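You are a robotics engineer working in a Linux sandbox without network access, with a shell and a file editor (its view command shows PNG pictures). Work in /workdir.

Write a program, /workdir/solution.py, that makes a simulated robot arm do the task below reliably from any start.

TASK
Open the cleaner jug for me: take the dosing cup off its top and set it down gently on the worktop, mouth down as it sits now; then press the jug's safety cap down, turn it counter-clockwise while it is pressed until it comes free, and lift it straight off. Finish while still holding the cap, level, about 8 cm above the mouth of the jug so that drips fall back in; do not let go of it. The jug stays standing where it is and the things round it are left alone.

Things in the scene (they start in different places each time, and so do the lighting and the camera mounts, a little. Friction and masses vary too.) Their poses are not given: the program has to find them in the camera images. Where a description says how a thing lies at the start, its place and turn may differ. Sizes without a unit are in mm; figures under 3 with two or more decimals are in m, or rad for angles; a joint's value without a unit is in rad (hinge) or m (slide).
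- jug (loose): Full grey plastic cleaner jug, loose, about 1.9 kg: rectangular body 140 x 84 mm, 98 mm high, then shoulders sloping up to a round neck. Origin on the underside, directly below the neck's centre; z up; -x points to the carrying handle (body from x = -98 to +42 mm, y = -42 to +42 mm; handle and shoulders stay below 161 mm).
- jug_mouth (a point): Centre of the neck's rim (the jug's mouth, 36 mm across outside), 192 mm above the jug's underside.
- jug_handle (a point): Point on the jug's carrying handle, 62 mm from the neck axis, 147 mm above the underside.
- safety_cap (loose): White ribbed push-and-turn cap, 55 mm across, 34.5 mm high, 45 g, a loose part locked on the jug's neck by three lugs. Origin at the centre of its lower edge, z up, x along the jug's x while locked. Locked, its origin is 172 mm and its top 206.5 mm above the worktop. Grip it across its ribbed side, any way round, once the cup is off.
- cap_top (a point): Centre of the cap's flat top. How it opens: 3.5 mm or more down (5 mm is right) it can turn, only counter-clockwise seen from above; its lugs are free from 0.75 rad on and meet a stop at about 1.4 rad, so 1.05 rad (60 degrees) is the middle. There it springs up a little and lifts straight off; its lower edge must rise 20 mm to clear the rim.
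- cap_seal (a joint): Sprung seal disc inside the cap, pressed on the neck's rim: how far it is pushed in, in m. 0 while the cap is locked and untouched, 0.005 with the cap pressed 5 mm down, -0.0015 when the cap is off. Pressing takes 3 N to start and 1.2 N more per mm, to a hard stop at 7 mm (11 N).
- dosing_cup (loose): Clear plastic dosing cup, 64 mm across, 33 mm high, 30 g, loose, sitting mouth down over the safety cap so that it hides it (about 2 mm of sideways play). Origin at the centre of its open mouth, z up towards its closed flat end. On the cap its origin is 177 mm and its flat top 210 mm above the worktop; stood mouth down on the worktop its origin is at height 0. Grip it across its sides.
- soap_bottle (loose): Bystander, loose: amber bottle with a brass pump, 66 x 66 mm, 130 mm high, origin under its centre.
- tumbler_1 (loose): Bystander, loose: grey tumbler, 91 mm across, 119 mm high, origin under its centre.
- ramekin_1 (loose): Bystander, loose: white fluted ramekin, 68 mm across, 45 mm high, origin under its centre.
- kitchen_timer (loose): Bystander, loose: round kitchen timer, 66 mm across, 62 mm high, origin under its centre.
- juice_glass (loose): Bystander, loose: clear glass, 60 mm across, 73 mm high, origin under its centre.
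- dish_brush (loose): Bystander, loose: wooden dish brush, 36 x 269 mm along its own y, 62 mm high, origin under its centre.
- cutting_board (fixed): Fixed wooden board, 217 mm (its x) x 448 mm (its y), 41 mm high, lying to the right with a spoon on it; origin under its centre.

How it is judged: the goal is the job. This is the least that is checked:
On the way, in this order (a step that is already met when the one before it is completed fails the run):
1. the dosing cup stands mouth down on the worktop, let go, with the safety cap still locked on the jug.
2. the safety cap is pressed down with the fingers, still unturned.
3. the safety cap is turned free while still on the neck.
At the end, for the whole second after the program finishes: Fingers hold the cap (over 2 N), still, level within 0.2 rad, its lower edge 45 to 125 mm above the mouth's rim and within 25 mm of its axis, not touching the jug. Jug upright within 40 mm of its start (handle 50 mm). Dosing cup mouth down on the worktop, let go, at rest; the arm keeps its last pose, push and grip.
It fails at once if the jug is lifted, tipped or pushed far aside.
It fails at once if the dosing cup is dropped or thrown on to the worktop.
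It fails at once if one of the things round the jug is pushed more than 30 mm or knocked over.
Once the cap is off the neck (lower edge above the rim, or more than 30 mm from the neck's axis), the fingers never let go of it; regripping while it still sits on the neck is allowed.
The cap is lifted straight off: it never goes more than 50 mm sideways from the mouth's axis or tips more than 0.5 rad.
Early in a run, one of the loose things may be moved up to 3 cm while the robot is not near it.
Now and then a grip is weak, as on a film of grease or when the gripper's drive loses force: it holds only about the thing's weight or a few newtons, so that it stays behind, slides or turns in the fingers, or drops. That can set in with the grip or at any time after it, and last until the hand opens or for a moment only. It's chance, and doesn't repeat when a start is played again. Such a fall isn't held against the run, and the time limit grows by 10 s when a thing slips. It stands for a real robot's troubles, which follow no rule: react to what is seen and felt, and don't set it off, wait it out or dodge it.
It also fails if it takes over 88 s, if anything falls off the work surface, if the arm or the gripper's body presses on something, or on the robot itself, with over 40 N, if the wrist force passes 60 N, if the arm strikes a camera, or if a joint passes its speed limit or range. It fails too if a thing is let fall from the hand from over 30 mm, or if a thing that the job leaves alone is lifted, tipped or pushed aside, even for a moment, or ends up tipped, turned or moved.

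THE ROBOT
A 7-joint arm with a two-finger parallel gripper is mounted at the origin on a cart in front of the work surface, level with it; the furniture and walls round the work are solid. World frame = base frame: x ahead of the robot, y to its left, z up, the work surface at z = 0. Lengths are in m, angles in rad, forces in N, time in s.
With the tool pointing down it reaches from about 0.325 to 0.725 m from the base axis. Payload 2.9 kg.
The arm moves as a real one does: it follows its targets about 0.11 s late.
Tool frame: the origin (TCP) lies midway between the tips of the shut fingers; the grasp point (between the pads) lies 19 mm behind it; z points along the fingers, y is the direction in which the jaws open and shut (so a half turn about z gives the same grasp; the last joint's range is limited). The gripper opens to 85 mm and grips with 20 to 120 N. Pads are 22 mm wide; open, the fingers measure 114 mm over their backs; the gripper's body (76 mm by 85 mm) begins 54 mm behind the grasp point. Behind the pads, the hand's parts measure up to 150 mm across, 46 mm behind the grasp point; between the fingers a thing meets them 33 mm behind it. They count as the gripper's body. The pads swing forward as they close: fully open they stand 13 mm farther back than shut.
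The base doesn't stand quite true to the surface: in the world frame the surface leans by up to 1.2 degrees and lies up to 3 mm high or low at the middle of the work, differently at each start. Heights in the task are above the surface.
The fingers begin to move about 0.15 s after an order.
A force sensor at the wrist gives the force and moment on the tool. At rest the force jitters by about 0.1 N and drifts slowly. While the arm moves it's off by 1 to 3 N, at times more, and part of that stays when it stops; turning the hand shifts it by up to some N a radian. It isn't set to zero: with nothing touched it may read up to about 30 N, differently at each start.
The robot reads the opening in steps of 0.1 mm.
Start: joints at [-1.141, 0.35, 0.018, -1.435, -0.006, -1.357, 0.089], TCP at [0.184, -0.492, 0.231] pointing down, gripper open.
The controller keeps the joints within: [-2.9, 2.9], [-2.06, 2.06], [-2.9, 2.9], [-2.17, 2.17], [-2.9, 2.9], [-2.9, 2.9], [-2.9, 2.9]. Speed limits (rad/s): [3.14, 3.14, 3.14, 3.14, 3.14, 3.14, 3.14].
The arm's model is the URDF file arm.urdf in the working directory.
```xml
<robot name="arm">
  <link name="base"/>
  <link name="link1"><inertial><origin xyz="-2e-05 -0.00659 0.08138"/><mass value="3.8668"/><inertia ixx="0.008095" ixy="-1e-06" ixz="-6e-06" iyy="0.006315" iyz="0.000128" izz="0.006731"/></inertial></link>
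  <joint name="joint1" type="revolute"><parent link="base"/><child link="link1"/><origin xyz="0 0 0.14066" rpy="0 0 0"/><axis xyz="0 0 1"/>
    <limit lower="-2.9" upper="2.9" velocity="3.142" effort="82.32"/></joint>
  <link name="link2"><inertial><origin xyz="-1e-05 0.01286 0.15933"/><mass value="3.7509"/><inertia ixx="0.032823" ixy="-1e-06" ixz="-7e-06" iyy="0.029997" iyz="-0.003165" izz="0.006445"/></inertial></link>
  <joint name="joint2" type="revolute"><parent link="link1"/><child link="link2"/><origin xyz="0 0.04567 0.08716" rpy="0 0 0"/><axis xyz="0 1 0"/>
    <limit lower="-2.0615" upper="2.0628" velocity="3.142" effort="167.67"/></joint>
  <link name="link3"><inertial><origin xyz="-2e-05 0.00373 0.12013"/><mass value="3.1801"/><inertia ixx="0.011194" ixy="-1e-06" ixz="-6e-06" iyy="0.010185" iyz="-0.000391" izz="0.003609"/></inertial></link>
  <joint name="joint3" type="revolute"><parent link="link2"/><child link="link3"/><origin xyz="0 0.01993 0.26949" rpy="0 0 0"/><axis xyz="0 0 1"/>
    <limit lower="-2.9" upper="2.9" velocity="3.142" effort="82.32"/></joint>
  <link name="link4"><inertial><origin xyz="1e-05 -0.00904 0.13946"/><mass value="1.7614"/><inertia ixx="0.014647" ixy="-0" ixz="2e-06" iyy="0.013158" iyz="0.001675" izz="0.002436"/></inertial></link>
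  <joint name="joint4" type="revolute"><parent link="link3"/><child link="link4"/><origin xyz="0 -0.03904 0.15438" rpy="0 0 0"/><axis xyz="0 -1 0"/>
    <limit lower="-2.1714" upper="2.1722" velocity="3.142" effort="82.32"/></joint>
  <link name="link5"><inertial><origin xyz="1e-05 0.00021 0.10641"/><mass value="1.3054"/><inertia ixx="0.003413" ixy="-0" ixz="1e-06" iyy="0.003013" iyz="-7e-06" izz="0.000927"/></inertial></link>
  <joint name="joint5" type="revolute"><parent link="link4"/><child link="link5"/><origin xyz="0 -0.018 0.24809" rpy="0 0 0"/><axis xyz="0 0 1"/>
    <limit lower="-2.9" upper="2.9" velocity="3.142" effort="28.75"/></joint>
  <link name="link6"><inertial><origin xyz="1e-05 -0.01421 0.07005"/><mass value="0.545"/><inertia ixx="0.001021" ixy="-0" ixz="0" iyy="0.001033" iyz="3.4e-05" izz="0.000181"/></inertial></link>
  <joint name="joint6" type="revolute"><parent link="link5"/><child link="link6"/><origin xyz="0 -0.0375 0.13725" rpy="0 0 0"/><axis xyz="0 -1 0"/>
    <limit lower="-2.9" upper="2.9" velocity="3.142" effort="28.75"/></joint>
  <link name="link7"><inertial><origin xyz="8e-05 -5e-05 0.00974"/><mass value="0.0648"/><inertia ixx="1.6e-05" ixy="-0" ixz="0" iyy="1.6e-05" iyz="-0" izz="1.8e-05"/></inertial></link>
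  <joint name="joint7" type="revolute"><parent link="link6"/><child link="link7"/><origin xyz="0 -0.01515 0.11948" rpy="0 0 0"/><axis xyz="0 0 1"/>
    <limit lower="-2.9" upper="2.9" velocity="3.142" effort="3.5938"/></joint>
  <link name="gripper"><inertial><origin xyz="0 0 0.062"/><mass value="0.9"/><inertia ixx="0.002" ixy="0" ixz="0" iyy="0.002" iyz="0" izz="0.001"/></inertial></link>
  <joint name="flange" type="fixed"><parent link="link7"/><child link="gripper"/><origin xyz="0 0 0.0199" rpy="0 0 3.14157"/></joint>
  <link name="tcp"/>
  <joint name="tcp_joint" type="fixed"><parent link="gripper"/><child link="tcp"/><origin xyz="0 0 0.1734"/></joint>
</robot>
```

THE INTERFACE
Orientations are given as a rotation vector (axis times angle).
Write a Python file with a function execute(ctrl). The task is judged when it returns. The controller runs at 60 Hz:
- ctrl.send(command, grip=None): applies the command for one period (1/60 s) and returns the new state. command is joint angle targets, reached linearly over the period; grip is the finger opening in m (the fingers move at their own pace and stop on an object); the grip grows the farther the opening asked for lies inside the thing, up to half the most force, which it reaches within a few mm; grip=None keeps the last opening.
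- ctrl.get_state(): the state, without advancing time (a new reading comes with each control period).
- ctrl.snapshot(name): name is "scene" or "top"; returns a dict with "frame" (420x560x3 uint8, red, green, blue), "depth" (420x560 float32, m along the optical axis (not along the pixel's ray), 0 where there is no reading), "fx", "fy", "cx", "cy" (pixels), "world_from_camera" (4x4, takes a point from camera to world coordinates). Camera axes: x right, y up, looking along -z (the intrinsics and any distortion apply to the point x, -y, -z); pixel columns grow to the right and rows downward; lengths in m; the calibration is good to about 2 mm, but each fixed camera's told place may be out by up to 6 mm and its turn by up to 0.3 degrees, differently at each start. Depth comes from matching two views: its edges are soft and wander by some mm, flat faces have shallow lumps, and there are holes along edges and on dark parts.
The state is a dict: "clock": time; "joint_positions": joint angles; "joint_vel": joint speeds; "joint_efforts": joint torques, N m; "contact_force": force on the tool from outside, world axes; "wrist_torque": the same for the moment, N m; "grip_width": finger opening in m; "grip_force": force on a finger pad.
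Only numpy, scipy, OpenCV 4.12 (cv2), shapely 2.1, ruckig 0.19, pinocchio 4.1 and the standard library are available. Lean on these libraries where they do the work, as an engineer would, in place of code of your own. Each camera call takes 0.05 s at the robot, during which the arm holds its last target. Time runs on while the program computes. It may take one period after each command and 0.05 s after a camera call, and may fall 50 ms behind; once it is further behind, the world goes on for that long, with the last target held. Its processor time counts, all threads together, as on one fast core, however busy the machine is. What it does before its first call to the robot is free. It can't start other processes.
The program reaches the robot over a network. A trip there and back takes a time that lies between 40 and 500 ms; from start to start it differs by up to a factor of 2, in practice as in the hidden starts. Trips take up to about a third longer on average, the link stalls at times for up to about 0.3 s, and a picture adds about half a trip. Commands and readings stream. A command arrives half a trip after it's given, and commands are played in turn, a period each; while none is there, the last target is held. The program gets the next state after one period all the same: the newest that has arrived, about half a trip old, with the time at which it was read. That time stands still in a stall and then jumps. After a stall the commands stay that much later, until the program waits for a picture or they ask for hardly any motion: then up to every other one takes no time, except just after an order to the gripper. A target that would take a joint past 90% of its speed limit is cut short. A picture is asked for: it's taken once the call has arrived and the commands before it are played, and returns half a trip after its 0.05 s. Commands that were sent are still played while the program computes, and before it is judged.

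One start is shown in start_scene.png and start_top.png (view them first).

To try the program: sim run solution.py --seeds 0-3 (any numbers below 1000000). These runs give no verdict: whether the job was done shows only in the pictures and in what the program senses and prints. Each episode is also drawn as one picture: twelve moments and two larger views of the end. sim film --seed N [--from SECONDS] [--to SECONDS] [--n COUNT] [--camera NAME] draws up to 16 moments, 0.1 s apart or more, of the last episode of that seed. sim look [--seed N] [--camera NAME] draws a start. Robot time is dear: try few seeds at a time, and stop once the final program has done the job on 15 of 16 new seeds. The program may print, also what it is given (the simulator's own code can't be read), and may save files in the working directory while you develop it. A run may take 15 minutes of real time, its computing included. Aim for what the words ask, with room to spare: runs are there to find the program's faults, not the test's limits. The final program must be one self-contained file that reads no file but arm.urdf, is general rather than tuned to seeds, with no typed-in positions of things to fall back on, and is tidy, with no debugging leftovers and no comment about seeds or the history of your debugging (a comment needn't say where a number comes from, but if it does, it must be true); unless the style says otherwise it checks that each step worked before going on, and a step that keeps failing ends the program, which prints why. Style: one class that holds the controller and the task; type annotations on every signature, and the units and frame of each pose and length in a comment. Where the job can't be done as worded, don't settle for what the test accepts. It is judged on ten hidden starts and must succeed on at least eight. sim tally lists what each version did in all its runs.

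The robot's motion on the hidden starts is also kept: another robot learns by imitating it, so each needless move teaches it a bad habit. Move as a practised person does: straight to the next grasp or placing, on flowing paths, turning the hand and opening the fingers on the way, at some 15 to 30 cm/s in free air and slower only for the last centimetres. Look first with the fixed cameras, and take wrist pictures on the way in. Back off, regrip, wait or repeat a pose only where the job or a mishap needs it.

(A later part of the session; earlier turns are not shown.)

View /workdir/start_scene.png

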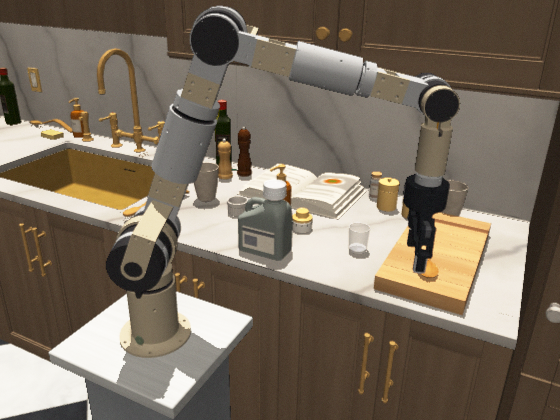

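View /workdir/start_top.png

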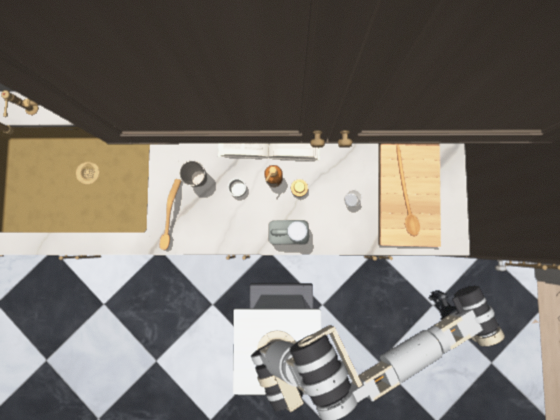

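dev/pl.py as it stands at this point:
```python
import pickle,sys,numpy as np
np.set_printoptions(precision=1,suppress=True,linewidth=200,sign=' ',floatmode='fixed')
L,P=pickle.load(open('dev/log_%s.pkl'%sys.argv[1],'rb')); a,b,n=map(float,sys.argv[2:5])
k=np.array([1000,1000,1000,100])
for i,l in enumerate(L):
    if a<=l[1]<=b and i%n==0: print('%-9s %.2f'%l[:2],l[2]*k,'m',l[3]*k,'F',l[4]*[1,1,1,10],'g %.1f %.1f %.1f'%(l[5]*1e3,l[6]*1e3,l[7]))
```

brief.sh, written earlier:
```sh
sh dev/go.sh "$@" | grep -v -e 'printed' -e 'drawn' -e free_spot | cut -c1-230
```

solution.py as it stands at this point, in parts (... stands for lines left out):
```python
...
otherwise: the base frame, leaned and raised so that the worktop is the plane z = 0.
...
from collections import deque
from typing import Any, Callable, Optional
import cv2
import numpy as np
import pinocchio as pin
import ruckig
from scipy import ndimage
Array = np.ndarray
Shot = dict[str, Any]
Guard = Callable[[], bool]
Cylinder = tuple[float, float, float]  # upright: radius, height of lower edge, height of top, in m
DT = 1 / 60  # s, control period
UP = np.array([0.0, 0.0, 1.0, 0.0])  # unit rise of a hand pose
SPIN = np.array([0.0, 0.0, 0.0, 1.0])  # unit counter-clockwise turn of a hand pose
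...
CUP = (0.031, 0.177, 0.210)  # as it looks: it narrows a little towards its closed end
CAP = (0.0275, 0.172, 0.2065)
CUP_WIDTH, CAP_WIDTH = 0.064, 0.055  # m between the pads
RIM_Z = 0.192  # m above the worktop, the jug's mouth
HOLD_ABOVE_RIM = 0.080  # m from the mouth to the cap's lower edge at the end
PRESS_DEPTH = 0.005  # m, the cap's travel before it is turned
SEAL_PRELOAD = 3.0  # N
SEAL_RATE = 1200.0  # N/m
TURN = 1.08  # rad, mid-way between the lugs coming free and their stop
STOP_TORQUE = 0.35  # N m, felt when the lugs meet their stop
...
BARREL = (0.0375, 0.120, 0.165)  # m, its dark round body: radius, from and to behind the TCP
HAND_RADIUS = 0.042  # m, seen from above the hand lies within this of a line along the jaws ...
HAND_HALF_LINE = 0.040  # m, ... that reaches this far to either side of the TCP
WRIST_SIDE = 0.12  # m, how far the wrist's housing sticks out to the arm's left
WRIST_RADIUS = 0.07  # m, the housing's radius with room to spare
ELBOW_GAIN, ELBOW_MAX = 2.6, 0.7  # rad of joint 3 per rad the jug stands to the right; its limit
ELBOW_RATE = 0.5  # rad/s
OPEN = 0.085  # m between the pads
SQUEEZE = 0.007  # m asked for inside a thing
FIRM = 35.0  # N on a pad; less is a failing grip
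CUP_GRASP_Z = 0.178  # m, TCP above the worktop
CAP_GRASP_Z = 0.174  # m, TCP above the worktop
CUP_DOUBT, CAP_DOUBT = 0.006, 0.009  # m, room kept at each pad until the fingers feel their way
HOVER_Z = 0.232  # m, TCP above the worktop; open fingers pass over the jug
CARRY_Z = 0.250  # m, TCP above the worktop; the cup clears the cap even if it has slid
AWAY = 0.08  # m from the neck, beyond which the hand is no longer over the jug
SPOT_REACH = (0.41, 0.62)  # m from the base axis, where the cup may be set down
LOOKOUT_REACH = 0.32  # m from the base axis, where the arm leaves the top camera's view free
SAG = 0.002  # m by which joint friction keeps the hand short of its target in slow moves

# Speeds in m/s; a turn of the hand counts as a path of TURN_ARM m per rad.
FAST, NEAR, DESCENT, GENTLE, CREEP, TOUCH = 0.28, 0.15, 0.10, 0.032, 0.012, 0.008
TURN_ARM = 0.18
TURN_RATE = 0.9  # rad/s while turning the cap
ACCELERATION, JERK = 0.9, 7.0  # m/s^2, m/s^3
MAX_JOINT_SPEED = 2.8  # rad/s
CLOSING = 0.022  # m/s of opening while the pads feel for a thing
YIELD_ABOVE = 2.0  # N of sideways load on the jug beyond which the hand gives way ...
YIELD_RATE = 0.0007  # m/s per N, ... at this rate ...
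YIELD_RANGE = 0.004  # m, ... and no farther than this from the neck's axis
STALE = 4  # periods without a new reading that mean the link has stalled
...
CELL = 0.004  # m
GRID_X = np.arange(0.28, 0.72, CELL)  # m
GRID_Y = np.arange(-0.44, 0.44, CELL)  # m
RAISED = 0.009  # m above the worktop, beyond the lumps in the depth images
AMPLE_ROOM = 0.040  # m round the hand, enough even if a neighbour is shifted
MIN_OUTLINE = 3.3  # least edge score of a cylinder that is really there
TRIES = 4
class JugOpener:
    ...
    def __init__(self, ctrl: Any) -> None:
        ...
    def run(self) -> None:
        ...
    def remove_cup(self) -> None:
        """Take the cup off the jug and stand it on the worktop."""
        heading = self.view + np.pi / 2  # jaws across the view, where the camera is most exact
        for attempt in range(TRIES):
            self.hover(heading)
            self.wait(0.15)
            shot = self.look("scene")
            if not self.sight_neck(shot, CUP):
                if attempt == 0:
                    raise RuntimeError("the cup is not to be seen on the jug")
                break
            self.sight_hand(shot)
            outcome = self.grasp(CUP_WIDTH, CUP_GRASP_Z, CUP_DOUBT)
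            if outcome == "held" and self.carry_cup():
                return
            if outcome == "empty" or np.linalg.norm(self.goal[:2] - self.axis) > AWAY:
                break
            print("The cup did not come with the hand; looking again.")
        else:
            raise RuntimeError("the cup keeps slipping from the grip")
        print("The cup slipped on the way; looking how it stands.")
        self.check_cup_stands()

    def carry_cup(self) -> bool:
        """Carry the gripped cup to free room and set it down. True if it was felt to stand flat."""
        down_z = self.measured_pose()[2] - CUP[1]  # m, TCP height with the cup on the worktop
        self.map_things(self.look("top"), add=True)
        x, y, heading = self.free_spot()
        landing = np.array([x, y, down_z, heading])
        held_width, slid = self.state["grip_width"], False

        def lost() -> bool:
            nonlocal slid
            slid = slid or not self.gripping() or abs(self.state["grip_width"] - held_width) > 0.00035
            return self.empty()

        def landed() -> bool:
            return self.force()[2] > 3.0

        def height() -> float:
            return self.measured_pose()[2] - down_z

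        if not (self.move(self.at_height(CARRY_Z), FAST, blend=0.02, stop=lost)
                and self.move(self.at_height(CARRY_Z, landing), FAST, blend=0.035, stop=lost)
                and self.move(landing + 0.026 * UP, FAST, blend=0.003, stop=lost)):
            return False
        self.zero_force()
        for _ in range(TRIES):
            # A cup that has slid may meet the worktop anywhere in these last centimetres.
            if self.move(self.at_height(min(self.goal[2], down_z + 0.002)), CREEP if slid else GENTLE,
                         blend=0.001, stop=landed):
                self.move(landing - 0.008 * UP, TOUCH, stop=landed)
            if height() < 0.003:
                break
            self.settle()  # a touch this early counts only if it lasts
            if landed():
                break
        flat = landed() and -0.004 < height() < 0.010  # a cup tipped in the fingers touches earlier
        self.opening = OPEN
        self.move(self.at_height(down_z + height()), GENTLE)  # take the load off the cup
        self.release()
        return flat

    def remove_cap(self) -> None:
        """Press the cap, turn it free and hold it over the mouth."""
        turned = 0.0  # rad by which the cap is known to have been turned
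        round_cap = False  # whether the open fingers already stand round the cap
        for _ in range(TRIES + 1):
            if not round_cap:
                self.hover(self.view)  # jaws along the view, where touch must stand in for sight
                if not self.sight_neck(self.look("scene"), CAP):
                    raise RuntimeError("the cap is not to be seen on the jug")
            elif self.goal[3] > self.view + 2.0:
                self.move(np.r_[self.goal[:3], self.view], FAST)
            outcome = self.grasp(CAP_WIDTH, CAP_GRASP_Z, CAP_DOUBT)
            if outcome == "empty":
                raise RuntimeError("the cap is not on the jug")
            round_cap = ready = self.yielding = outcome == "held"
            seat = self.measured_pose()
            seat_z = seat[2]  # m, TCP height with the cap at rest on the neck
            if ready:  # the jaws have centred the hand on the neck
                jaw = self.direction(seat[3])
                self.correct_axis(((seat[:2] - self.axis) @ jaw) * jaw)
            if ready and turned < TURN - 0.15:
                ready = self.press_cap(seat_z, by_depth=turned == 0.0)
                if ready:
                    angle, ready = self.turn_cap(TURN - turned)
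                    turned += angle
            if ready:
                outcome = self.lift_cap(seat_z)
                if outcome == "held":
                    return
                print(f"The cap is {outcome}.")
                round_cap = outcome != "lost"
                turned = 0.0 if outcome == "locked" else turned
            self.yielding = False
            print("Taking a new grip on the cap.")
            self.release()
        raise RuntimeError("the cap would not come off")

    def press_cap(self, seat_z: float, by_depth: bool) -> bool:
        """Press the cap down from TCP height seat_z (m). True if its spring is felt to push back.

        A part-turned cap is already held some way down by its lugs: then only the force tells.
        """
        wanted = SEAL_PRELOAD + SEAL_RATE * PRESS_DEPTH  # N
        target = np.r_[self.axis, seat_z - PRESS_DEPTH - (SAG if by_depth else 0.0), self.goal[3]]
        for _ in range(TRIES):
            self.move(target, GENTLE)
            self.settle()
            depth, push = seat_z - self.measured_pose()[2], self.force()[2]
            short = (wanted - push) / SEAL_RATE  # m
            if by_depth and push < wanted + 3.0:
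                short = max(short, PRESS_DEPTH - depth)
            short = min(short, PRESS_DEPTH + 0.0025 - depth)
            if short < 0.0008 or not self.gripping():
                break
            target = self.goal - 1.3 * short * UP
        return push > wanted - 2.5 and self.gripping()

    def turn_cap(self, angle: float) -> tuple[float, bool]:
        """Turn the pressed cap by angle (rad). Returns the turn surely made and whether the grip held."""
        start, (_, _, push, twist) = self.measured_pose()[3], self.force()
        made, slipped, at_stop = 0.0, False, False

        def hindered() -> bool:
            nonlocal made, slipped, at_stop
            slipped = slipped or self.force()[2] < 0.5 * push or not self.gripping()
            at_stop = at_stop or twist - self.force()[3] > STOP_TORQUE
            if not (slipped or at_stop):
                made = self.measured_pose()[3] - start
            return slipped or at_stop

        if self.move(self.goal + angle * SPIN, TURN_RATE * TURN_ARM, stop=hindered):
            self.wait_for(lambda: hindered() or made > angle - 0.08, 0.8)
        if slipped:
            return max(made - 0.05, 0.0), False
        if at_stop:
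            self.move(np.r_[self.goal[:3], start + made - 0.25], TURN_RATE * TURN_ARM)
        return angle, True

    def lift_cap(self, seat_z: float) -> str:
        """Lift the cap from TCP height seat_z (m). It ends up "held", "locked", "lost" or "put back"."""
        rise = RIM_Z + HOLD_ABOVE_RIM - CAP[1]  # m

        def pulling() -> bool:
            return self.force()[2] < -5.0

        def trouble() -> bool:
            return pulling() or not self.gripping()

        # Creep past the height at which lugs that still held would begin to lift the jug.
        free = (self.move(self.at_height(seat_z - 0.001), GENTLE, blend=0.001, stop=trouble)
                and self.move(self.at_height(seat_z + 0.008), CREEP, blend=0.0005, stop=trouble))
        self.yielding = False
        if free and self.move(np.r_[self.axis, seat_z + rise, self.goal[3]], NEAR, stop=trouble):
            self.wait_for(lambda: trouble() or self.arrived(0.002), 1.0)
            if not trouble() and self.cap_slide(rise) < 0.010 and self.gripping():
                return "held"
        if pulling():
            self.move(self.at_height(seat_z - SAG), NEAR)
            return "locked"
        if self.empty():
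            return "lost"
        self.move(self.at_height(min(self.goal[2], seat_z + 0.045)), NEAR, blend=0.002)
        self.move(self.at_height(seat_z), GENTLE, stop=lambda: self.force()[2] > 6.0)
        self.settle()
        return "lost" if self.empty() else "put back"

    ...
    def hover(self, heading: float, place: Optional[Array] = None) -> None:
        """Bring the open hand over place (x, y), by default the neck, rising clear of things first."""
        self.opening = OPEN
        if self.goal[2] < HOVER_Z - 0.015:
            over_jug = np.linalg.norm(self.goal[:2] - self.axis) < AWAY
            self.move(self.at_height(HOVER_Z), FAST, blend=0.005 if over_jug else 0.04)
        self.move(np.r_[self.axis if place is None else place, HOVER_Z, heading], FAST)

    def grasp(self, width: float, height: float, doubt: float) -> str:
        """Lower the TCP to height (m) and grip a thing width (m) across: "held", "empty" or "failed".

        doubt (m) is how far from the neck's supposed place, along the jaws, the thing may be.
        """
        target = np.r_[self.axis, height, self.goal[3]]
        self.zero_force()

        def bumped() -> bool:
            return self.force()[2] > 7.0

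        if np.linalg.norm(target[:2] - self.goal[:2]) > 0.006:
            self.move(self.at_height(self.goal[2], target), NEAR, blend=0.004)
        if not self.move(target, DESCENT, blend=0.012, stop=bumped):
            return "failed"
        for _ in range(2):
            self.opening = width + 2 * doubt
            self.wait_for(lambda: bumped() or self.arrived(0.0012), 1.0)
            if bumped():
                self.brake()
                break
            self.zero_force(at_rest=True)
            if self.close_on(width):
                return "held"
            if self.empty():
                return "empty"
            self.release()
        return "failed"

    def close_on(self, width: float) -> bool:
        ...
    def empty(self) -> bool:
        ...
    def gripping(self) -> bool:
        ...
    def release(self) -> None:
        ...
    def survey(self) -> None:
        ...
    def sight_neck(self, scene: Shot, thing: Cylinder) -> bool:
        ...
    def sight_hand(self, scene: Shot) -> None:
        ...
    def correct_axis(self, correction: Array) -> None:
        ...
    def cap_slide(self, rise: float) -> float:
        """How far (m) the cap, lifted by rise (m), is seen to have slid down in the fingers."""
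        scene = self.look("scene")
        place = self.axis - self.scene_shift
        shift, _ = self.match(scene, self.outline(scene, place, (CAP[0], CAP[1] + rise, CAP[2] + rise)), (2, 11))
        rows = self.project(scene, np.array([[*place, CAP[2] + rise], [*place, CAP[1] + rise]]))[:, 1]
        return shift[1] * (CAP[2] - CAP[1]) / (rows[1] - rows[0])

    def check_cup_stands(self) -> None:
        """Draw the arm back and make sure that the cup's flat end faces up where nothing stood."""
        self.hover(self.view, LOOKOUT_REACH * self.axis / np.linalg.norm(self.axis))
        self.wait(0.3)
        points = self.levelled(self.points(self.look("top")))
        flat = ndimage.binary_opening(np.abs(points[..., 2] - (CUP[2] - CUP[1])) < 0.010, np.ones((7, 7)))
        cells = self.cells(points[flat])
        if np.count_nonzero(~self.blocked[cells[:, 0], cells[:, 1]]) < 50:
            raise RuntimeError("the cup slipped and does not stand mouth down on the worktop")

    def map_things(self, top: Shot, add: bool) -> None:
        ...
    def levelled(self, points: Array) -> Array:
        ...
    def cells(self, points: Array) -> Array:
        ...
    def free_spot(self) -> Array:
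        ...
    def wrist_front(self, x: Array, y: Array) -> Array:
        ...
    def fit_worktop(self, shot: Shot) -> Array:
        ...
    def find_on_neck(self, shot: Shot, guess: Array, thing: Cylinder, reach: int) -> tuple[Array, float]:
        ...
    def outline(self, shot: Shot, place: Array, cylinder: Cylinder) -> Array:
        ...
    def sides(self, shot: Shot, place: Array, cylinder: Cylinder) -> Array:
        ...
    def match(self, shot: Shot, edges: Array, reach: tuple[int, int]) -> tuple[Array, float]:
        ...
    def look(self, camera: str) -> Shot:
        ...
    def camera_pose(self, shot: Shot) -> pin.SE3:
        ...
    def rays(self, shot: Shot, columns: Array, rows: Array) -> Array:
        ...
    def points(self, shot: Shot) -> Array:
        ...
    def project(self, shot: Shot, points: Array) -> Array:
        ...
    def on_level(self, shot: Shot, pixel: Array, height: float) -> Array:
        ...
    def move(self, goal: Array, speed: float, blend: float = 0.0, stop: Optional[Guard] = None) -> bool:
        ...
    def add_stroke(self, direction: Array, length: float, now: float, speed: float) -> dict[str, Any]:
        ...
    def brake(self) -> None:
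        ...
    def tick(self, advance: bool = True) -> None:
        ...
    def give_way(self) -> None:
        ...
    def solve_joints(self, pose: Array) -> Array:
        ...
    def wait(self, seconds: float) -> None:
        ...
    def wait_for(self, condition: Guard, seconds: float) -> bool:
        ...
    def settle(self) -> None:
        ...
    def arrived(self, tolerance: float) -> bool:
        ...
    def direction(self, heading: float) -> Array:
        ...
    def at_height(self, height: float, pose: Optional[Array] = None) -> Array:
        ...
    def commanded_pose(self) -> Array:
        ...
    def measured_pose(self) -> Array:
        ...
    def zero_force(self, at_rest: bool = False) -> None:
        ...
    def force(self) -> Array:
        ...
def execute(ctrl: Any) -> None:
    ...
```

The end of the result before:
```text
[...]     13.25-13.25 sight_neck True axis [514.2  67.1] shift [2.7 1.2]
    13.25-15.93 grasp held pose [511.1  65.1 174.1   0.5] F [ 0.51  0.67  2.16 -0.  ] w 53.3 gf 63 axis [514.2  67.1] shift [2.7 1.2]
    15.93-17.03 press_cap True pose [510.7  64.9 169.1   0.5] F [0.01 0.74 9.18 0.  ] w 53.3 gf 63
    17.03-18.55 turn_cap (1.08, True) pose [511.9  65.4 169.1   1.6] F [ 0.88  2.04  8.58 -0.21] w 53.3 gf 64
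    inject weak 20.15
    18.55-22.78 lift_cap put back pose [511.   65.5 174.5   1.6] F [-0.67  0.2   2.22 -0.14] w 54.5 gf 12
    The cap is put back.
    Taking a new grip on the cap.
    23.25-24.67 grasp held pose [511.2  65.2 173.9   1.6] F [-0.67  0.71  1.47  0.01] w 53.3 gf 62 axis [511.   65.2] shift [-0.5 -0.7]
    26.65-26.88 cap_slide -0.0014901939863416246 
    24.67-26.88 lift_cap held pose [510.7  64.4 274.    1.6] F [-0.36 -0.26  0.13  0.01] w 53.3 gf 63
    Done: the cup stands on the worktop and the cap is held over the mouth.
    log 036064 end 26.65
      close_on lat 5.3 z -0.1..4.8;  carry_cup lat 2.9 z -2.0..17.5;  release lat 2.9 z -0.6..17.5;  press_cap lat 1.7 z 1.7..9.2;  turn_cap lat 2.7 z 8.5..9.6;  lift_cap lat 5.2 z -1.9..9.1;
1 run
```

```bash
cd /workdir; python3 - <<'E'
s=open('solution.py').read()
def rep(a,b):
    global s
    assert s.count(a)==1,a
    s=s.replace(a,b)
a=s.index('        for attempt in range(TRIES):\n            self.hover(heading)'); b=s.index('    def carry_cup(')
s=s[:a]+'''        for _ in range(TRIES):
            self.hover(heading)
            self.wait(0.15)
            scene = self.look("scene")
            outcome = "empty"
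            if self.sight_neck(scene, CUP):
                self.sight_hand(scene)
                outcome = self.grasp(CUP_WIDTH, CUP_GRASP_Z, CUP_DOUBT)
            if outcome == "held" and self.carry_cup():
                return
            print("The cup is not where it should be; looking for it.")
            if outcome == "empty" or not self.over_jug():
                if self.cup_stands():
                    return
                if outcome == "empty":
                    raise RuntimeError("the cup is neither on the jug nor mouth down on the worktop")
        raise RuntimeError("the cup keeps slipping from the grip")

'''+s[b:]
rep('''            over_jug = np.linalg.norm(self.goal[:2] - self.axis) < AWAY
            self.move(self.at_height(HOVER_Z), FAST, blend=0.005 if over_jug else 0.04)
''','''            self.move(self.at_height(HOVER_Z), FAST, blend=0.005 if self.over_jug() else 0.04)
''')
rep('''    def grasp(self,''','''    def over_jug(self) -> bool:
        return np.linalg.norm(self.goal[:2] - self.axis) < AWAY

    def grasp(self,''')
rep('''    def check_cup_stands(self) -> None:
        """Draw the arm back and make sure that the cup's flat end faces up where nothing stood."""''','''    def cup_stands(self) -> bool:
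        """Draw the arm back and see whether the cup's flat end faces up where nothing stood."""''')
rep('''        if np.count_nonzero(~self.blocked[cells[:, 0], cells[:, 1]]) < 50:
            raise RuntimeError("the cup slipped and does not stand mouth down on the worktop")
''','''        return np.count_nonzero(~self.blocked[cells[:, 0], cells[:, 1]]) > 50
''')
a=s.index('        target = np.r_[self.axis, seat_z - PRESS_DEPTH'); b=s.index('    def turn_cap(')
s=s[:a]+'''        for stroke in range(TRIES):
            depth, push = seat_z - self.measured_pose()[2], self.force()[2]
            short = (wanted - push) / SEAL_RATE  # m
            if by_depth and push < wanted + 3.0:
                short = max(short, PRESS_DEPTH - depth)
            short = min(short, PRESS_DEPTH + 0.0025 - depth)
            if short < 0.0008 or not self.gripping():
                break
            if stroke == 0:
                lower = min(short, PRESS_DEPTH) + (SAG if by_depth else 0.0)
                self.move(np.r_[self.axis, seat_z - lower, self.goal[3]], GENTLE)
            else:
                self.move(self.goal - 1.3 * short * UP, GENTLE)
            self.settle()
        return self.force()[2] > wanted - 2.5 and self.gripping()

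'''+s[b:]
rep('''        round_cap = False  # whether''','''        unturned = True  # whether the cap is still as it was found
        round_cap = False  # whether''')
rep("by_depth=turned == 0.0)","by_depth=unturned)")
rep("                    turned += angle\n","                    turned, unturned = turned + angle, False\n")
rep("self.at_height(seat_z - 0.001), GENTLE","self.at_height(seat_z - 0.003), GENTLE")
rep("SAG = 0.002 ","SAG = 0.0025 ")
open('solution.py','w').write(s)
E
sed -i 's/check_cup_stands/cup_stands/' dev/tail.py; sed -i 's/free_spot |/free_spot -e sight_ -e survey |/' dev/brief.sh
for m in "cupstay 10" "cupdrop 15" "cupfall 17" "capdrop 18"; do set -- $m; echo $1 > dev/mode; echo == $1; sh dev/brief.sh $2 dev/inj.py; done; ls -t pics | head -4
```

```text
== cupstay
seed 10: ran (25.8 s, 0.07 s of it while the program computed)
  peaks (forces smoothed over 0.04 s; joint_speed as a share of its limit): {'wrist_N': 11.2, 'joint_speed': 0.66}
     2.86- 4.66 grasp held pose [452.8 -70.7 178.1   2. ] F [-0.5   0.25  3.11 -0.  ] w 62.8 gf 65 axis [452.8 -70.7] shift [-12.3  -5.7]
    inject cupstay 4.8083
     4.66- 6.29 carry_cup False pose [460.   84.2 249.2   1.2] F [-0.38 -0.07 -0.34 -0.4 ] w 57.0 gf 0
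    The cup is not where it should be; looking for it.
     6.29- 7.91 cup_stands False 
     9.66-11.46 grasp held pose [453.5 -72.4 178.2   2. ] F [-0.61  0.71  3.68 -0.01] w 62.8 gf 65 axis [453.5 -72.1] shift [-11.6  -7.1]
    11.46-15.61 carry_cup True pose [463.6 155.5   1.1   0.8] F [ 0.82 -0.3   1.55  0.02] w 73.2 gf 0
    17.94-20.09 grasp held pose [452.8 -72.7 174.2   0.5] F [-1.54 -0.42  4.32  0.01] w 53.3 gf 62 axis [453.5 -72.2] shift [-11.6  -7.1]
    20.09-20.71 press_cap True pose [452.9 -72.7 168.1   0.5] F [-1.7  -0.08 11.58  0.  ] w 53.3 gf 63
    20.71-22.23 turn_cap (1.08, True) pose [453.6 -72.2 168.1   1.5] F [-0.01  1.77 10.65 -0.17] w 53.3 gf 63
    24.32-24.47 cap_slide -0.00035592501108516777 
    22.23-24.47 lift_cap held pose [452.2 -72.8 273.8   1.5] F [ 0.39 -0.52  0.54 -0.09] w 53.3 gf 63
    Done: the cup stands on the worktop and the cap is held over the mouth.
    log 147494 end 24.325
      close_on lat 2.1 z -0.0..4.4;  carry_cup lat 3.5 z -1.8..10.9;  release lat 1.7 z 1.0..10.9;  press_cap lat 1.7 z 4.2..11.6;  turn_cap lat 2.2 z 10.1..12.1;  lift_cap lat 2.8 z -1.3..11.1;
1 run
== cupdrop
seed 15: ran (26.52 s, 0.07 s of it while the program computed)
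  peaks (forces smoothed over 0.04 s; joint_speed as a share of its limit): {'wrist_N': 13.46, 'joint_speed': 0.41}
     3.06- 4.89 grasp held pose [447.9 -12.8 178.2   2.1] F [ 0.21  0.16  3.46 -0.  ] w 62.8 gf 64 axis [447.9 -12.7] shift [0.6 6.8]
     4.89- 5.85 carry_cup False pose [447.1 -13.4 245.5   2.1] F [-0.38 -0.5   0.35  0.  ] w 57.0 gf 0
    The cup is not where it should be; looking for it.
     6.66- 8.51 grasp held pose [447.5 -11.7 178.2   2.1] F [-0.21 -0.12  3.43  0.  ] w 62.6 gf 65 axis [447.4 -11.8] shift [0.6 6.8]
    inject cupdrop 10.6333
     8.51-14.95 carry_cup False pose [ 463.8 -156.    -5.7    0.5] F [ 0.07 -0.53  0.44  0.  ] w 74.4 gf 0
    The cup is not where it should be; looking for it.
    14.95-17.53 cup_stands True 
    18.61-20.77 grasp held pose [447.7 -13.3 174.2   0.5] F [-2.27 -0.45  4.05  0.  ] w 53.3 gf 62 axis [447.9 -12.7] shift [0.6 6.8]
    20.77-21.39 press_cap True pose [447.7 -13.3 168.    0.5] F [-2.9   0.77 11.48 -0.  ] w 53.3 gf 63
    21.39-22.91 turn_cap (1.08, True) pose [448.4 -13.3 167.9   1.5] F [-0.1   0.98 11.41 -0.07] w 53.3 gf 63
    25.01-25.18 cap_slide 0.0010734339744996287 
    22.91-25.18 lift_cap held pose [447.2 -13.4 273.9   1.6] F [ 0.2   0.1   0.63 -0.02] w 53.3 gf 63
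    Done: the cup stands on the worktop and the cap is held over the mouth.
    log 253901 end 25.0083
      close_on lat 2.5 z 0.1..4.0;  carry_cup lat 2.2 z -2.0..13.8;  release lat 1.9 z -0.1..13.8;  press_cap lat 3.0 z 4.0..11.5;  turn_cap lat 3.0 z 10.6..12.2;  lift_cap lat 3.2 z -1.0..11.8;
1 run
== cupfall
seed 17: ran (27.04 s, 0.07 s of it while the program computed)
  peaks (forces smoothed over 0.04 s; joint_speed as a share of its limit): {'wrist_N': 11.47, 'joint_speed': 0.62}
     3.11- 4.92 grasp held pose [480.9 -11.7 178.2   2.1] F [-0.66  0.27  3.78 -0.01] w 62.6 gf 64 axis [480.8 -11.4] shift [-2.6 -6.8]
    inject cupfall 5.5417
     4.92- 7.04 carry_cup False pose [463.2 152.  249.6   0.5] F [-0.16  1.27  0.44 -0.38] w 57.0 gf 0
    The cup is not where it should be; looking for it.
     7.04- 8.73 cup_stands False 
    10.49-12.31 grasp held pose [482.  -13.4 178.2   2.1] F [-0.73  0.92  3.75  0.03] w 62.6 gf 64 axis [482.  -13.5] shift [-1.6 -8.5]
    12.31-16.62 carry_cup True pose [463.5 151.7   1.8   0.5] F [-1.4   0.29  0.49  0.  ] w 74.1 gf 0
    18.73-21.30 grasp held pose [483.1 -10.9 173.4   0.5] F [-0.34 -0.05  1.32 -0.  ] w 53.3 gf 63 axis [481.3 -12.2] shift [-1.6 -8.5]
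    21.30-21.95 press_cap True pose [484.3 -10.9 168.7   0.5] F [-2.61  0.49  8.71  0.  ] w 53.3 gf 64
    21.95-23.47 turn_cap (1.08, True) pose [485.3 -10.3 168.7   1.5] F [0.07 2.71 9.27 0.04] w 53.3 gf 64
    25.55-25.71 cap_slide 0.0007248650067711938 
    23.47-25.71 lift_cap held pose [482.9 -11.8 273.4   1.6] F [-0.13  0.24  0.86  0.09] w 53.3 gf 63
    Done: the cup stands on the worktop and the cap is held over the mouth.
    log 346165 end 25.55
      close_on lat 5.2 z -0.4..5.6;  carry_cup lat 2.6 z -1.7..12.0;  release lat 2.2 z -0.8..11.9;  press_cap lat 3.2 z 1.1..8.7;  turn_cap lat 3.0 z 8.5..9.7;  lift_cap lat 3.1 z -0.9..9.1;
1 run
== capdrop
seed 18: ran (28.42 s, 0.05 s of it while the program computed)
  peaks (forces smoothed over 0.04 s; joint_speed as a share of its limit): {'wrist_N': 12.92, 'joint_speed': 0.5}
     3.52- 5.39 grasp held pose [532.6  13.5 178.2   2.1] F [-0.28  0.04  3.7  -0.  ] w 63.0 gf 65 axis [532.5  13.7] shift [-10.1   1.6]
     5.39- 9.44 carry_cup True pose [ 488.7 -159.     2.3    0.9] F [-0.51  0.63  0.74 -0.  ] w 73.4 gf 0
    11.62-14.29 grasp held pose [529.8   9.9 172.8   0.5] F [ 3.19 -0.31 -2.77 -0.02] w 53.5 gf 64 axis [532.9  13.1] shift [-10.1   1.6]
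    14.29-15.44 press_cap True pose [528.9  11.4 165.4   0.5] F [ 0.04  0.44  6.66 -0.02] w 53.8 gf 63
    15.44-16.96 turn_cap (1.08, True) pose [529.9  12.9 165.    1.5] F [-0.13  0.66  6.76  0.04] w 53.8 gf 63
    inject capdrop 18.6417
    16.96-21.51 lift_cap lost pose [529.1  11.2 172.8   1.6] F [ 0.21 -0.1   0.78  0.07] w 48.0 gf 0
    The cap is lost.
    Taking a new grip on the cap.
    23.81-27.02 grasp empty pose [530.2  24.3 173.7   0.5] F [-2.24 -0.53  1.75 -0.03] w 48.0 gf 1 axis [531.6  26.6] shift [-13.8  -0.4]
    Stopped: the cap is not on the jug.
    log 435082 end 27.025
      close_on lat 7.6 z -2.8..6.9;  carry_cup lat 3.2 z -1.6..13.6;  release lat 2.2 z 0.3..13.6;  press_cap lat 4.0 z -4.0..7.4;  turn_cap lat 1.4 z 3.9..7.1;  lift_cap lat 5.6 z -1.3..7.0;
1 run
film_52_18.png
film_51_17.png
film_50_15.png
film_49_10.png
```

```bash
cd /workdir; python3 dev/pl.py 253901 4.7 5.9 4; echo; python3 dev/pl.py 435082 13.9 19.6 6; sim film --seed 18 --from 17.6 --to 23 --n 12
```

View /workdir/pics/film_52_18.png

```text
close_on  4.76 [447.9 -12.7 178.0 207.2] m [447.9 -12.8 178.3 207.2] F [ 0.1  0.2  2.9 -0.0] g 57.0 63.9 20.0
close_on  4.83 [447.9 -12.7 178.0 207.2] m [447.9 -12.8 178.2 207.2] F [ 0.1  0.2  3.0 -0.0] g 57.0 63.1 52.9
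close_on  4.89 [447.9 -12.7 178.0 207.2] m [447.9 -12.8 178.2 207.2] F [ 0.2  0.2  3.5 -0.0] g 57.0 62.8 64.5
carry_cup 5.13 [447.9 -12.7 178.3 207.2] m [448.0 -12.8 177.9 207.8] F [ 0.1 -0.2  0.8 -0.0] g 57.0 63.7 1.0
carry_cup 5.20 [447.9 -12.7 180.8 207.2] m [447.9 -12.8 177.9 207.8] F [ 0.2 -0.2  0.8 -0.0] g 57.0 63.7 1.0
carry_cup 5.27 [447.9 -12.7 186.9 207.2] m [447.9 -12.8 177.9 207.8] F [ 0.2 -0.2  0.7 -0.1] g 57.0 63.7 1.0
carry_cup 5.33 [447.9 -12.7 197.0 207.2] m [447.9 -12.8 177.9 207.8] F [ 0.3 -0.2  0.6 -0.1] g 57.0 63.7 1.0
carry_cup 5.40 [447.9 -12.7 209.7 207.2] m [446.4 -12.9 178.6 207.6] F [ 0.6 -0.3 -0.1 -0.1] g 57.0 63.7 1.0
carry_cup 5.47 [447.9 -12.7 223.2 207.2] m [445.3 -13.2 185.2 207.5] F [-0.3 -0.2 -0.6 -0.0] g 57.0 63.7 1.0
carry_cup 5.53 [447.9 -12.7 235.2 207.2] m [445.9 -13.1 196.1 207.5] F [ 0.1  0.0 -0.2 -0.0] g 57.0 63.7 1.0
carry_cup 5.60 [447.9 -13.0 243.8 206.8] m [446.4 -13.1 208.8 207.5] F [ 0.4 -0.3 -1.2  0.0] g 57.0 59.0 0.0
carry_cup 5.67 [447.9 -13.0 250.2 206.8] m [446.8 -13.1 221.5 207.5] F [ 0.0  0.4 -0.3 -0.0] g 57.0 57.0 0.0
carry_cup 5.73 [447.9 -13.0 254.4 206.8] m [447.1 -13.2 232.4 207.4] F [ 0.1 -0.3  1.0 -0.0] g 57.0 57.0 0.0
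carry_cup 5.80 [447.9 -13.0 255.7 206.8] m [447.1 -13.4 240.5 207.2] F [-0.0 -0.3  0.7 -0.0] g 57.0 57.0 0.0
hover     5.87 [447.9 -13.0 255.8 206.8] m [447.2 -13.5 247.0 207.1] F [-0.3 -0.4  0.2 -0.0] g 85.0 57.0 0.0

close_on  13.97 [ 529.6   11.3  174.0   49.9] m [ 530.5    9.8  172.3   49.7] F [ 2.3  0.5  2.6 -0.0] g 48.0 54.7 2.5
close_on  14.07 [ 529.6   11.3  174.0   49.9] m [ 530.1    9.8  172.4   49.7] F [ 3.1  0.0  0.0 -0.1] g 48.0 54.7 2.5
close_on  14.18 [ 529.6   11.3  174.0   49.9] m [ 529.9    9.8  172.5   49.7] F [ 3.7 -0.0 -2.2 -0.2] g 48.0 54.7 2.5
close_on  14.28 [ 529.6   11.3  174.0   49.9] m [ 529.8    9.9  172.8   49.7] F [ 3.5 -0.2 -2.5 -0.2] g 48.0 53.5 63.5
press_cap 14.38 [ 529.6   11.3  173.3   49.9] m [ 529.6   10.3  172.8   50.2] F [ 2.9 -0.4 -3.6 -0.0] g 48.0 53.5 63.7
press_cap 14.47 [ 529.5   11.2  170.3   49.9] m [ 529.4   10.7  172.8   50.7] F [ 3.0 -0.4 -4.0 -0.0] g 48.0 53.5 63.7
press_cap 14.57 [ 529.4   11.1  167.1   49.9] m [ 529.3   10.9  172.8   50.8] F [ 3.9 -0.2 -1.9 -0.1] g 48.0 53.5 63.8
press_cap 14.68 [ 529.4   11.0  165.3   49.9] m [ 529.1   10.9  172.1   50.3] F [ 1.6  0.1  4.5 -0.1] g 48.0 53.5 64.6
press_cap 14.78 [ 529.4   11.0  165.3   49.9] m [ 529.2   10.9  170.4   50.3] F [ 0.1 -0.3  5.9  0.0] g 48.0 53.5 64.7
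press_cap 14.88 [ 529.4   11.0  165.3   49.9] m [ 529.3   10.9  169.7   50.3] F [ 0.3 -0.0  7.2  0.1] g 48.0 53.5 64.8
press_cap 14.97 [ 529.4   11.0  165.3   49.9] m [ 529.3   10.9  169.6   50.4] F [ 0.2 -0.1  7.4  0.0] g 48.0 53.5 64.8
press_cap 15.07 [ 529.4   11.0  164.0   49.9] m [ 529.3   10.9  169.5   50.3] F [ 0.3 -0.1  7.2 -0.0] g 48.0 53.5 65.3
press_cap 15.18 [ 529.4   11.0  162.9   49.9] m [ 529.1   11.2  168.7   49.6] F [ 1.6  0.5  1.2 -0.1] g 48.0 54.6 4.9
press_cap 15.28 [ 529.4   11.0  162.9   49.9] m [ 529.0   11.4  166.9   49.7] F [ 0.2  0.3  3.2 -0.1] g 48.0 53.8 62.9
press_cap 15.38 [ 529.4   11.0  162.9   49.9] m [ 529.0   11.4  165.6   49.8] F [ 0.2  0.3  6.1 -0.2] g 48.0 53.8 63.0
turn_cap  15.47 [ 529.4   11.0  162.9   50.0] m [ 528.9   11.4  165.3   49.8] F [ 0.0  0.4  6.8 -0.2] g 48.0 53.8 63.1
turn_cap  15.57 [ 529.4   11.0  162.9   51.5] m [ 528.9   11.4  165.3   49.8] F [ 0.1  0.5  6.9 -0.2] g 48.0 53.8 63.1
turn_cap  15.68 [ 529.4   11.0  162.9   57.3] m [ 528.9   11.4  165.3   50.0] F [ 0.1  0.5  6.7 -0.4] g 48.0 53.8 63.2
turn_cap  15.78 [ 529.4   11.0  162.9   66.1] m [ 528.9   11.4  165.2   52.2] F [ 0.7  0.5  5.9 -0.3] g 48.0 53.8 63.1
turn_cap  15.88 [ 529.4   11.0  162.9   75.1] m [ 528.9   11.4  165.0   57.9] F [ 0.2  0.5  5.0 -0.4] g 48.0 53.8 62.9
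turn_cap  15.97 [ 529.4   11.0  162.9   84.1] m [ 529.0   11.4  164.9   66.1] F [ 0.7  0.3  4.6 -0.5] g 48.0 53.8 62.9
turn_cap  16.07 [ 529.4   11.0  162.9   93.1] m [ 529.2   11.4  164.9   74.9] F [ 0.5  0.3  4.4 -0.3] g 48.0 53.8 62.9
turn_cap  16.18 [ 529.4   11.0  162.9  102.1] m [ 529.3   11.5  164.9   83.9] F [ 0.9  0.7  4.1 -0.2] g 48.0 53.8 62.9
turn_cap  16.27 [ 529.4   11.0  162.9  111.1] m [ 529.3   11.6  164.9   92.9] F [ 0.7  0.6  4.3 -0.0] g 48.0 53.8 62.9
turn_cap  16.38 [ 529.4   11.0  162.9  120.1] m [ 529.5   11.6  164.9  101.9] F [ 1.0  0.1  4.4  0.0] g 48.0 53.8 62.9
turn_cap  16.48 [ 529.4   11.0  162.9  129.1] m [ 529.6   11.7  164.9  110.9] F [ 0.6  0.8  5.0  0.1] g 48.0 53.8 63.0
turn_cap  16.57 [ 529.4   11.0  162.9  138.1] m [ 529.7   11.9  165.0  120.0] F [ 0.7 -0.2  6.6  0.3] g 48.0 53.8 63.1
turn_cap  16.68 [ 529.4   11.0  162.9  147.0] m [ 529.7   12.2  165.0  129.0] F [ 0.2 -0.0  7.1  0.4] g 48.0 53.8 63.2
turn_cap  16.77 [ 529.4   11.0  162.9  154.5] m [ 529.8   12.4  165.0  138.1] F [ 0.3 -0.2  6.0  0.4] g 48.0 53.8 63.2
turn_cap  16.88 [ 529.4   11.0  162.9  157.7] m [ 529.8   12.7  165.0  146.9] F [ 0.3 -0.1  6.5  0.4] g 48.0 53.8 63.2
lift_cap  16.98 [ 529.4   11.0  163.0  157.9] m [ 529.9   13.0  165.0  153.8] F [-0.3  0.8  6.8  0.4] g 48.0 53.8 63.2
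lift_cap  17.07 [ 529.4   11.0  164.5  157.9] m [ 529.9   13.1  165.0  157.0] F [ 0.5  0.3  6.9  0.4] g 48.0 53.8 63.2
lift_cap  17.18 [ 529.4   11.0  167.7  157.9] m [ 529.9   13.1  165.0  157.9] F [ 0.7  0.4  6.9  0.3] g 48.0 53.8 63.2
lift_cap  17.27 [ 529.4   11.0  169.9  157.9] m [ 529.9   13.1  165.0  158.1] F [ 1.0  0.3  6.9  0.3] g 48.0 53.8 63.1
lift_cap  17.38 [ 529.5   11.0  171.1  157.9] m [ 529.7   13.1  165.5  158.1] F [ 4.8  0.3  6.3  0.3] g 48.0 53.8 63.1
lift_cap  17.48 [ 529.7   11.0  172.3  157.9] m [ 529.4   13.0  166.3  158.2] F [ 5.2 -0.2  4.5  0.5] g 48.0 53.8 63.0
lift_cap  17.57 [ 529.9   11.0  173.5  157.9] m [ 529.4   13.0  167.2  158.2] F [ 5.3  0.3  3.7  0.5] g 48.0 53.8 63.0
lift_cap  17.68 [ 530.2   11.1  174.7  157.9] m [ 529.3   13.0  167.8  158.2] F [ 5.3  0.0  2.6  0.5] g 48.0 53.8 62.9
lift_cap  17.77 [ 530.4   11.1  175.9  157.9] m [ 529.3   13.0  168.6  158.2] F [ 5.1  0.1  1.7  0.5] g 48.0 53.8 62.8
lift_cap  17.88 [ 530.6   11.1  177.1  157.9] m [ 529.2   12.9  169.3  158.2] F [ 5.2 -0.0  0.6  0.6] g 48.0 53.8 62.8
lift_cap  17.98 [ 530.8   11.1  178.3  157.9] m [ 528.9   12.6  170.8  158.2] F [ 4.9 -0.1 -1.2  0.6] g 48.0 53.8 63.1
lift_cap  18.07 [ 531.0   11.0  179.5  157.9] m [ 529.0   12.6  173.6  158.3] F [ 3.3 -0.1 -0.4  0.7] g 48.0 53.8 63.1
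lift_cap  18.18 [ 531.0   11.0  180.7  157.9] m [ 529.2   12.4  176.1  158.3] F [ 1.4  0.3  0.5  0.7] g 48.0 53.8 63.1
lift_cap  18.27 [ 531.0   11.0  183.6  157.9] m [ 529.6   12.1  178.2  158.2] F [ 0.0 -0.3  0.4  0.7] g 48.0 53.8 63.1
lift_cap  18.38 [ 530.8   11.0  193.9  157.9] m [ 530.0   11.8  180.0  158.1] F [ 0.3 -0.2  0.1  0.7] g 48.0 53.8 63.1
lift_cap  18.48 [ 530.5   11.0  208.6  157.9] m [ 530.0   11.6  183.8  158.0] F [ 0.4  0.1 -0.8  0.7] g 48.0 53.8 63.1
lift_cap  18.57 [ 530.1   11.1  223.6  157.9] m [ 530.2   11.1  194.4  157.9] F [-0.1 -0.2 -0.4  0.7] g 48.0 53.8 63.1
lift_cap  18.68 [ 529.8   11.1  238.6  157.9] m [ 530.4   10.9  209.0  157.9] F [ 0.8 -0.7  0.3  0.7] g 48.0 53.8 63.1
lift_cap  18.77 [ 529.5   11.1  253.6  157.9] m [ 530.2   10.7  224.0  157.9] F [-0.6 -0.8  0.1  0.7] g 48.0 53.8 63.1
lift_cap  18.88 [ 529.3   11.1  266.6  157.9] m [ 529.8   10.7  239.1  157.9] F [ 0.0 -0.2 -0.6  0.7] g 48.0 53.8 63.1
lift_cap  18.98 [ 529.1   11.1  273.8  157.9] m [ 529.6   10.6  254.1  157.9] F [ 0.1  0.3  0.8  0.7] g 48.0 58.9 0.0
lift_cap  19.07 [ 529.0   11.1  276.6  157.9] m [ 529.5   10.8  266.5  157.9] F [ 0.7 -0.2  1.2  0.6] g 48.0 59.0 0.0
lift_cap  19.18 [ 529.0   11.1  276.5  157.9] m [ 529.2   10.8  273.7  157.9] F [ 0.6 -0.3  1.2  0.6] g 48.0 59.0 0.0
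lift_cap  19.27 [ 529.0   11.1  272.8  157.9] m [ 529.1   10.8  276.3  157.9] F [ 0.4  0.1  0.8  0.7] g 48.0 59.0 0.0
lift_cap  19.38 [ 529.0   11.1  261.2  157.9] m [ 529.0   10.9  276.4  157.9] F [ 0.1 -0.1  0.7  0.7] g 48.0 59.0 0.0
lift_cap  19.48 [ 529.0   11.1  246.3  157.9] m [ 529.8   10.9  275.1  157.9] F [ 0.3 -0.1  2.1  0.7] g 48.0 59.0 0.0
lift_cap  19.57 [ 529.0   11.1  231.5  157.9] m [ 529.8   11.0  265.4  157.9] F [ 1.0 -0.9  1.2  0.7] g 48.0 59.0 0.0
picture: /workdir/pics/part_1_18.png
```

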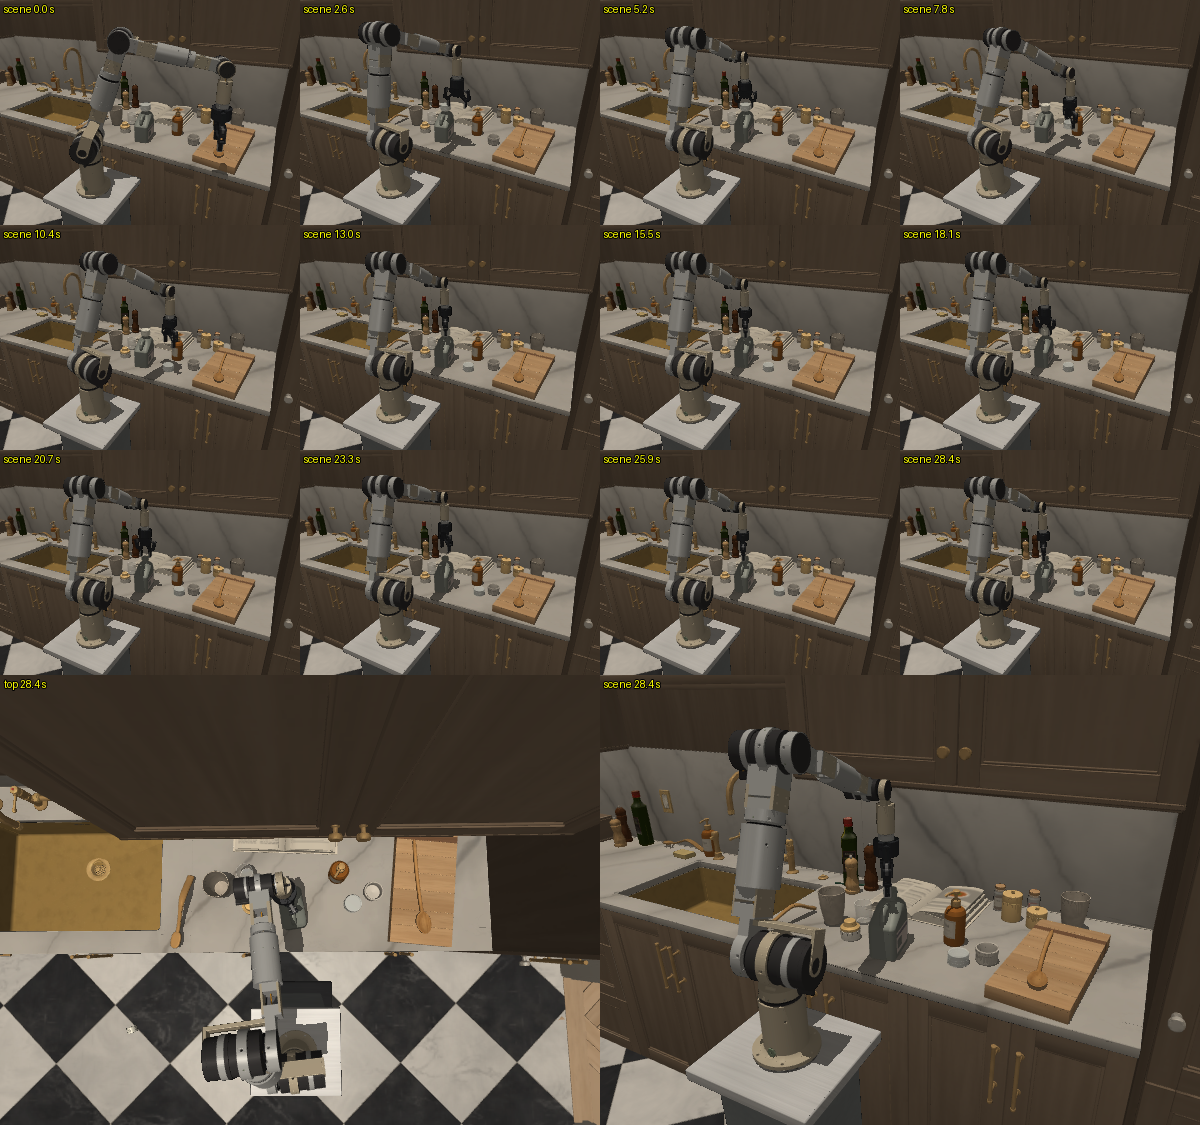

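View /workdir/pics/part_1_18.png

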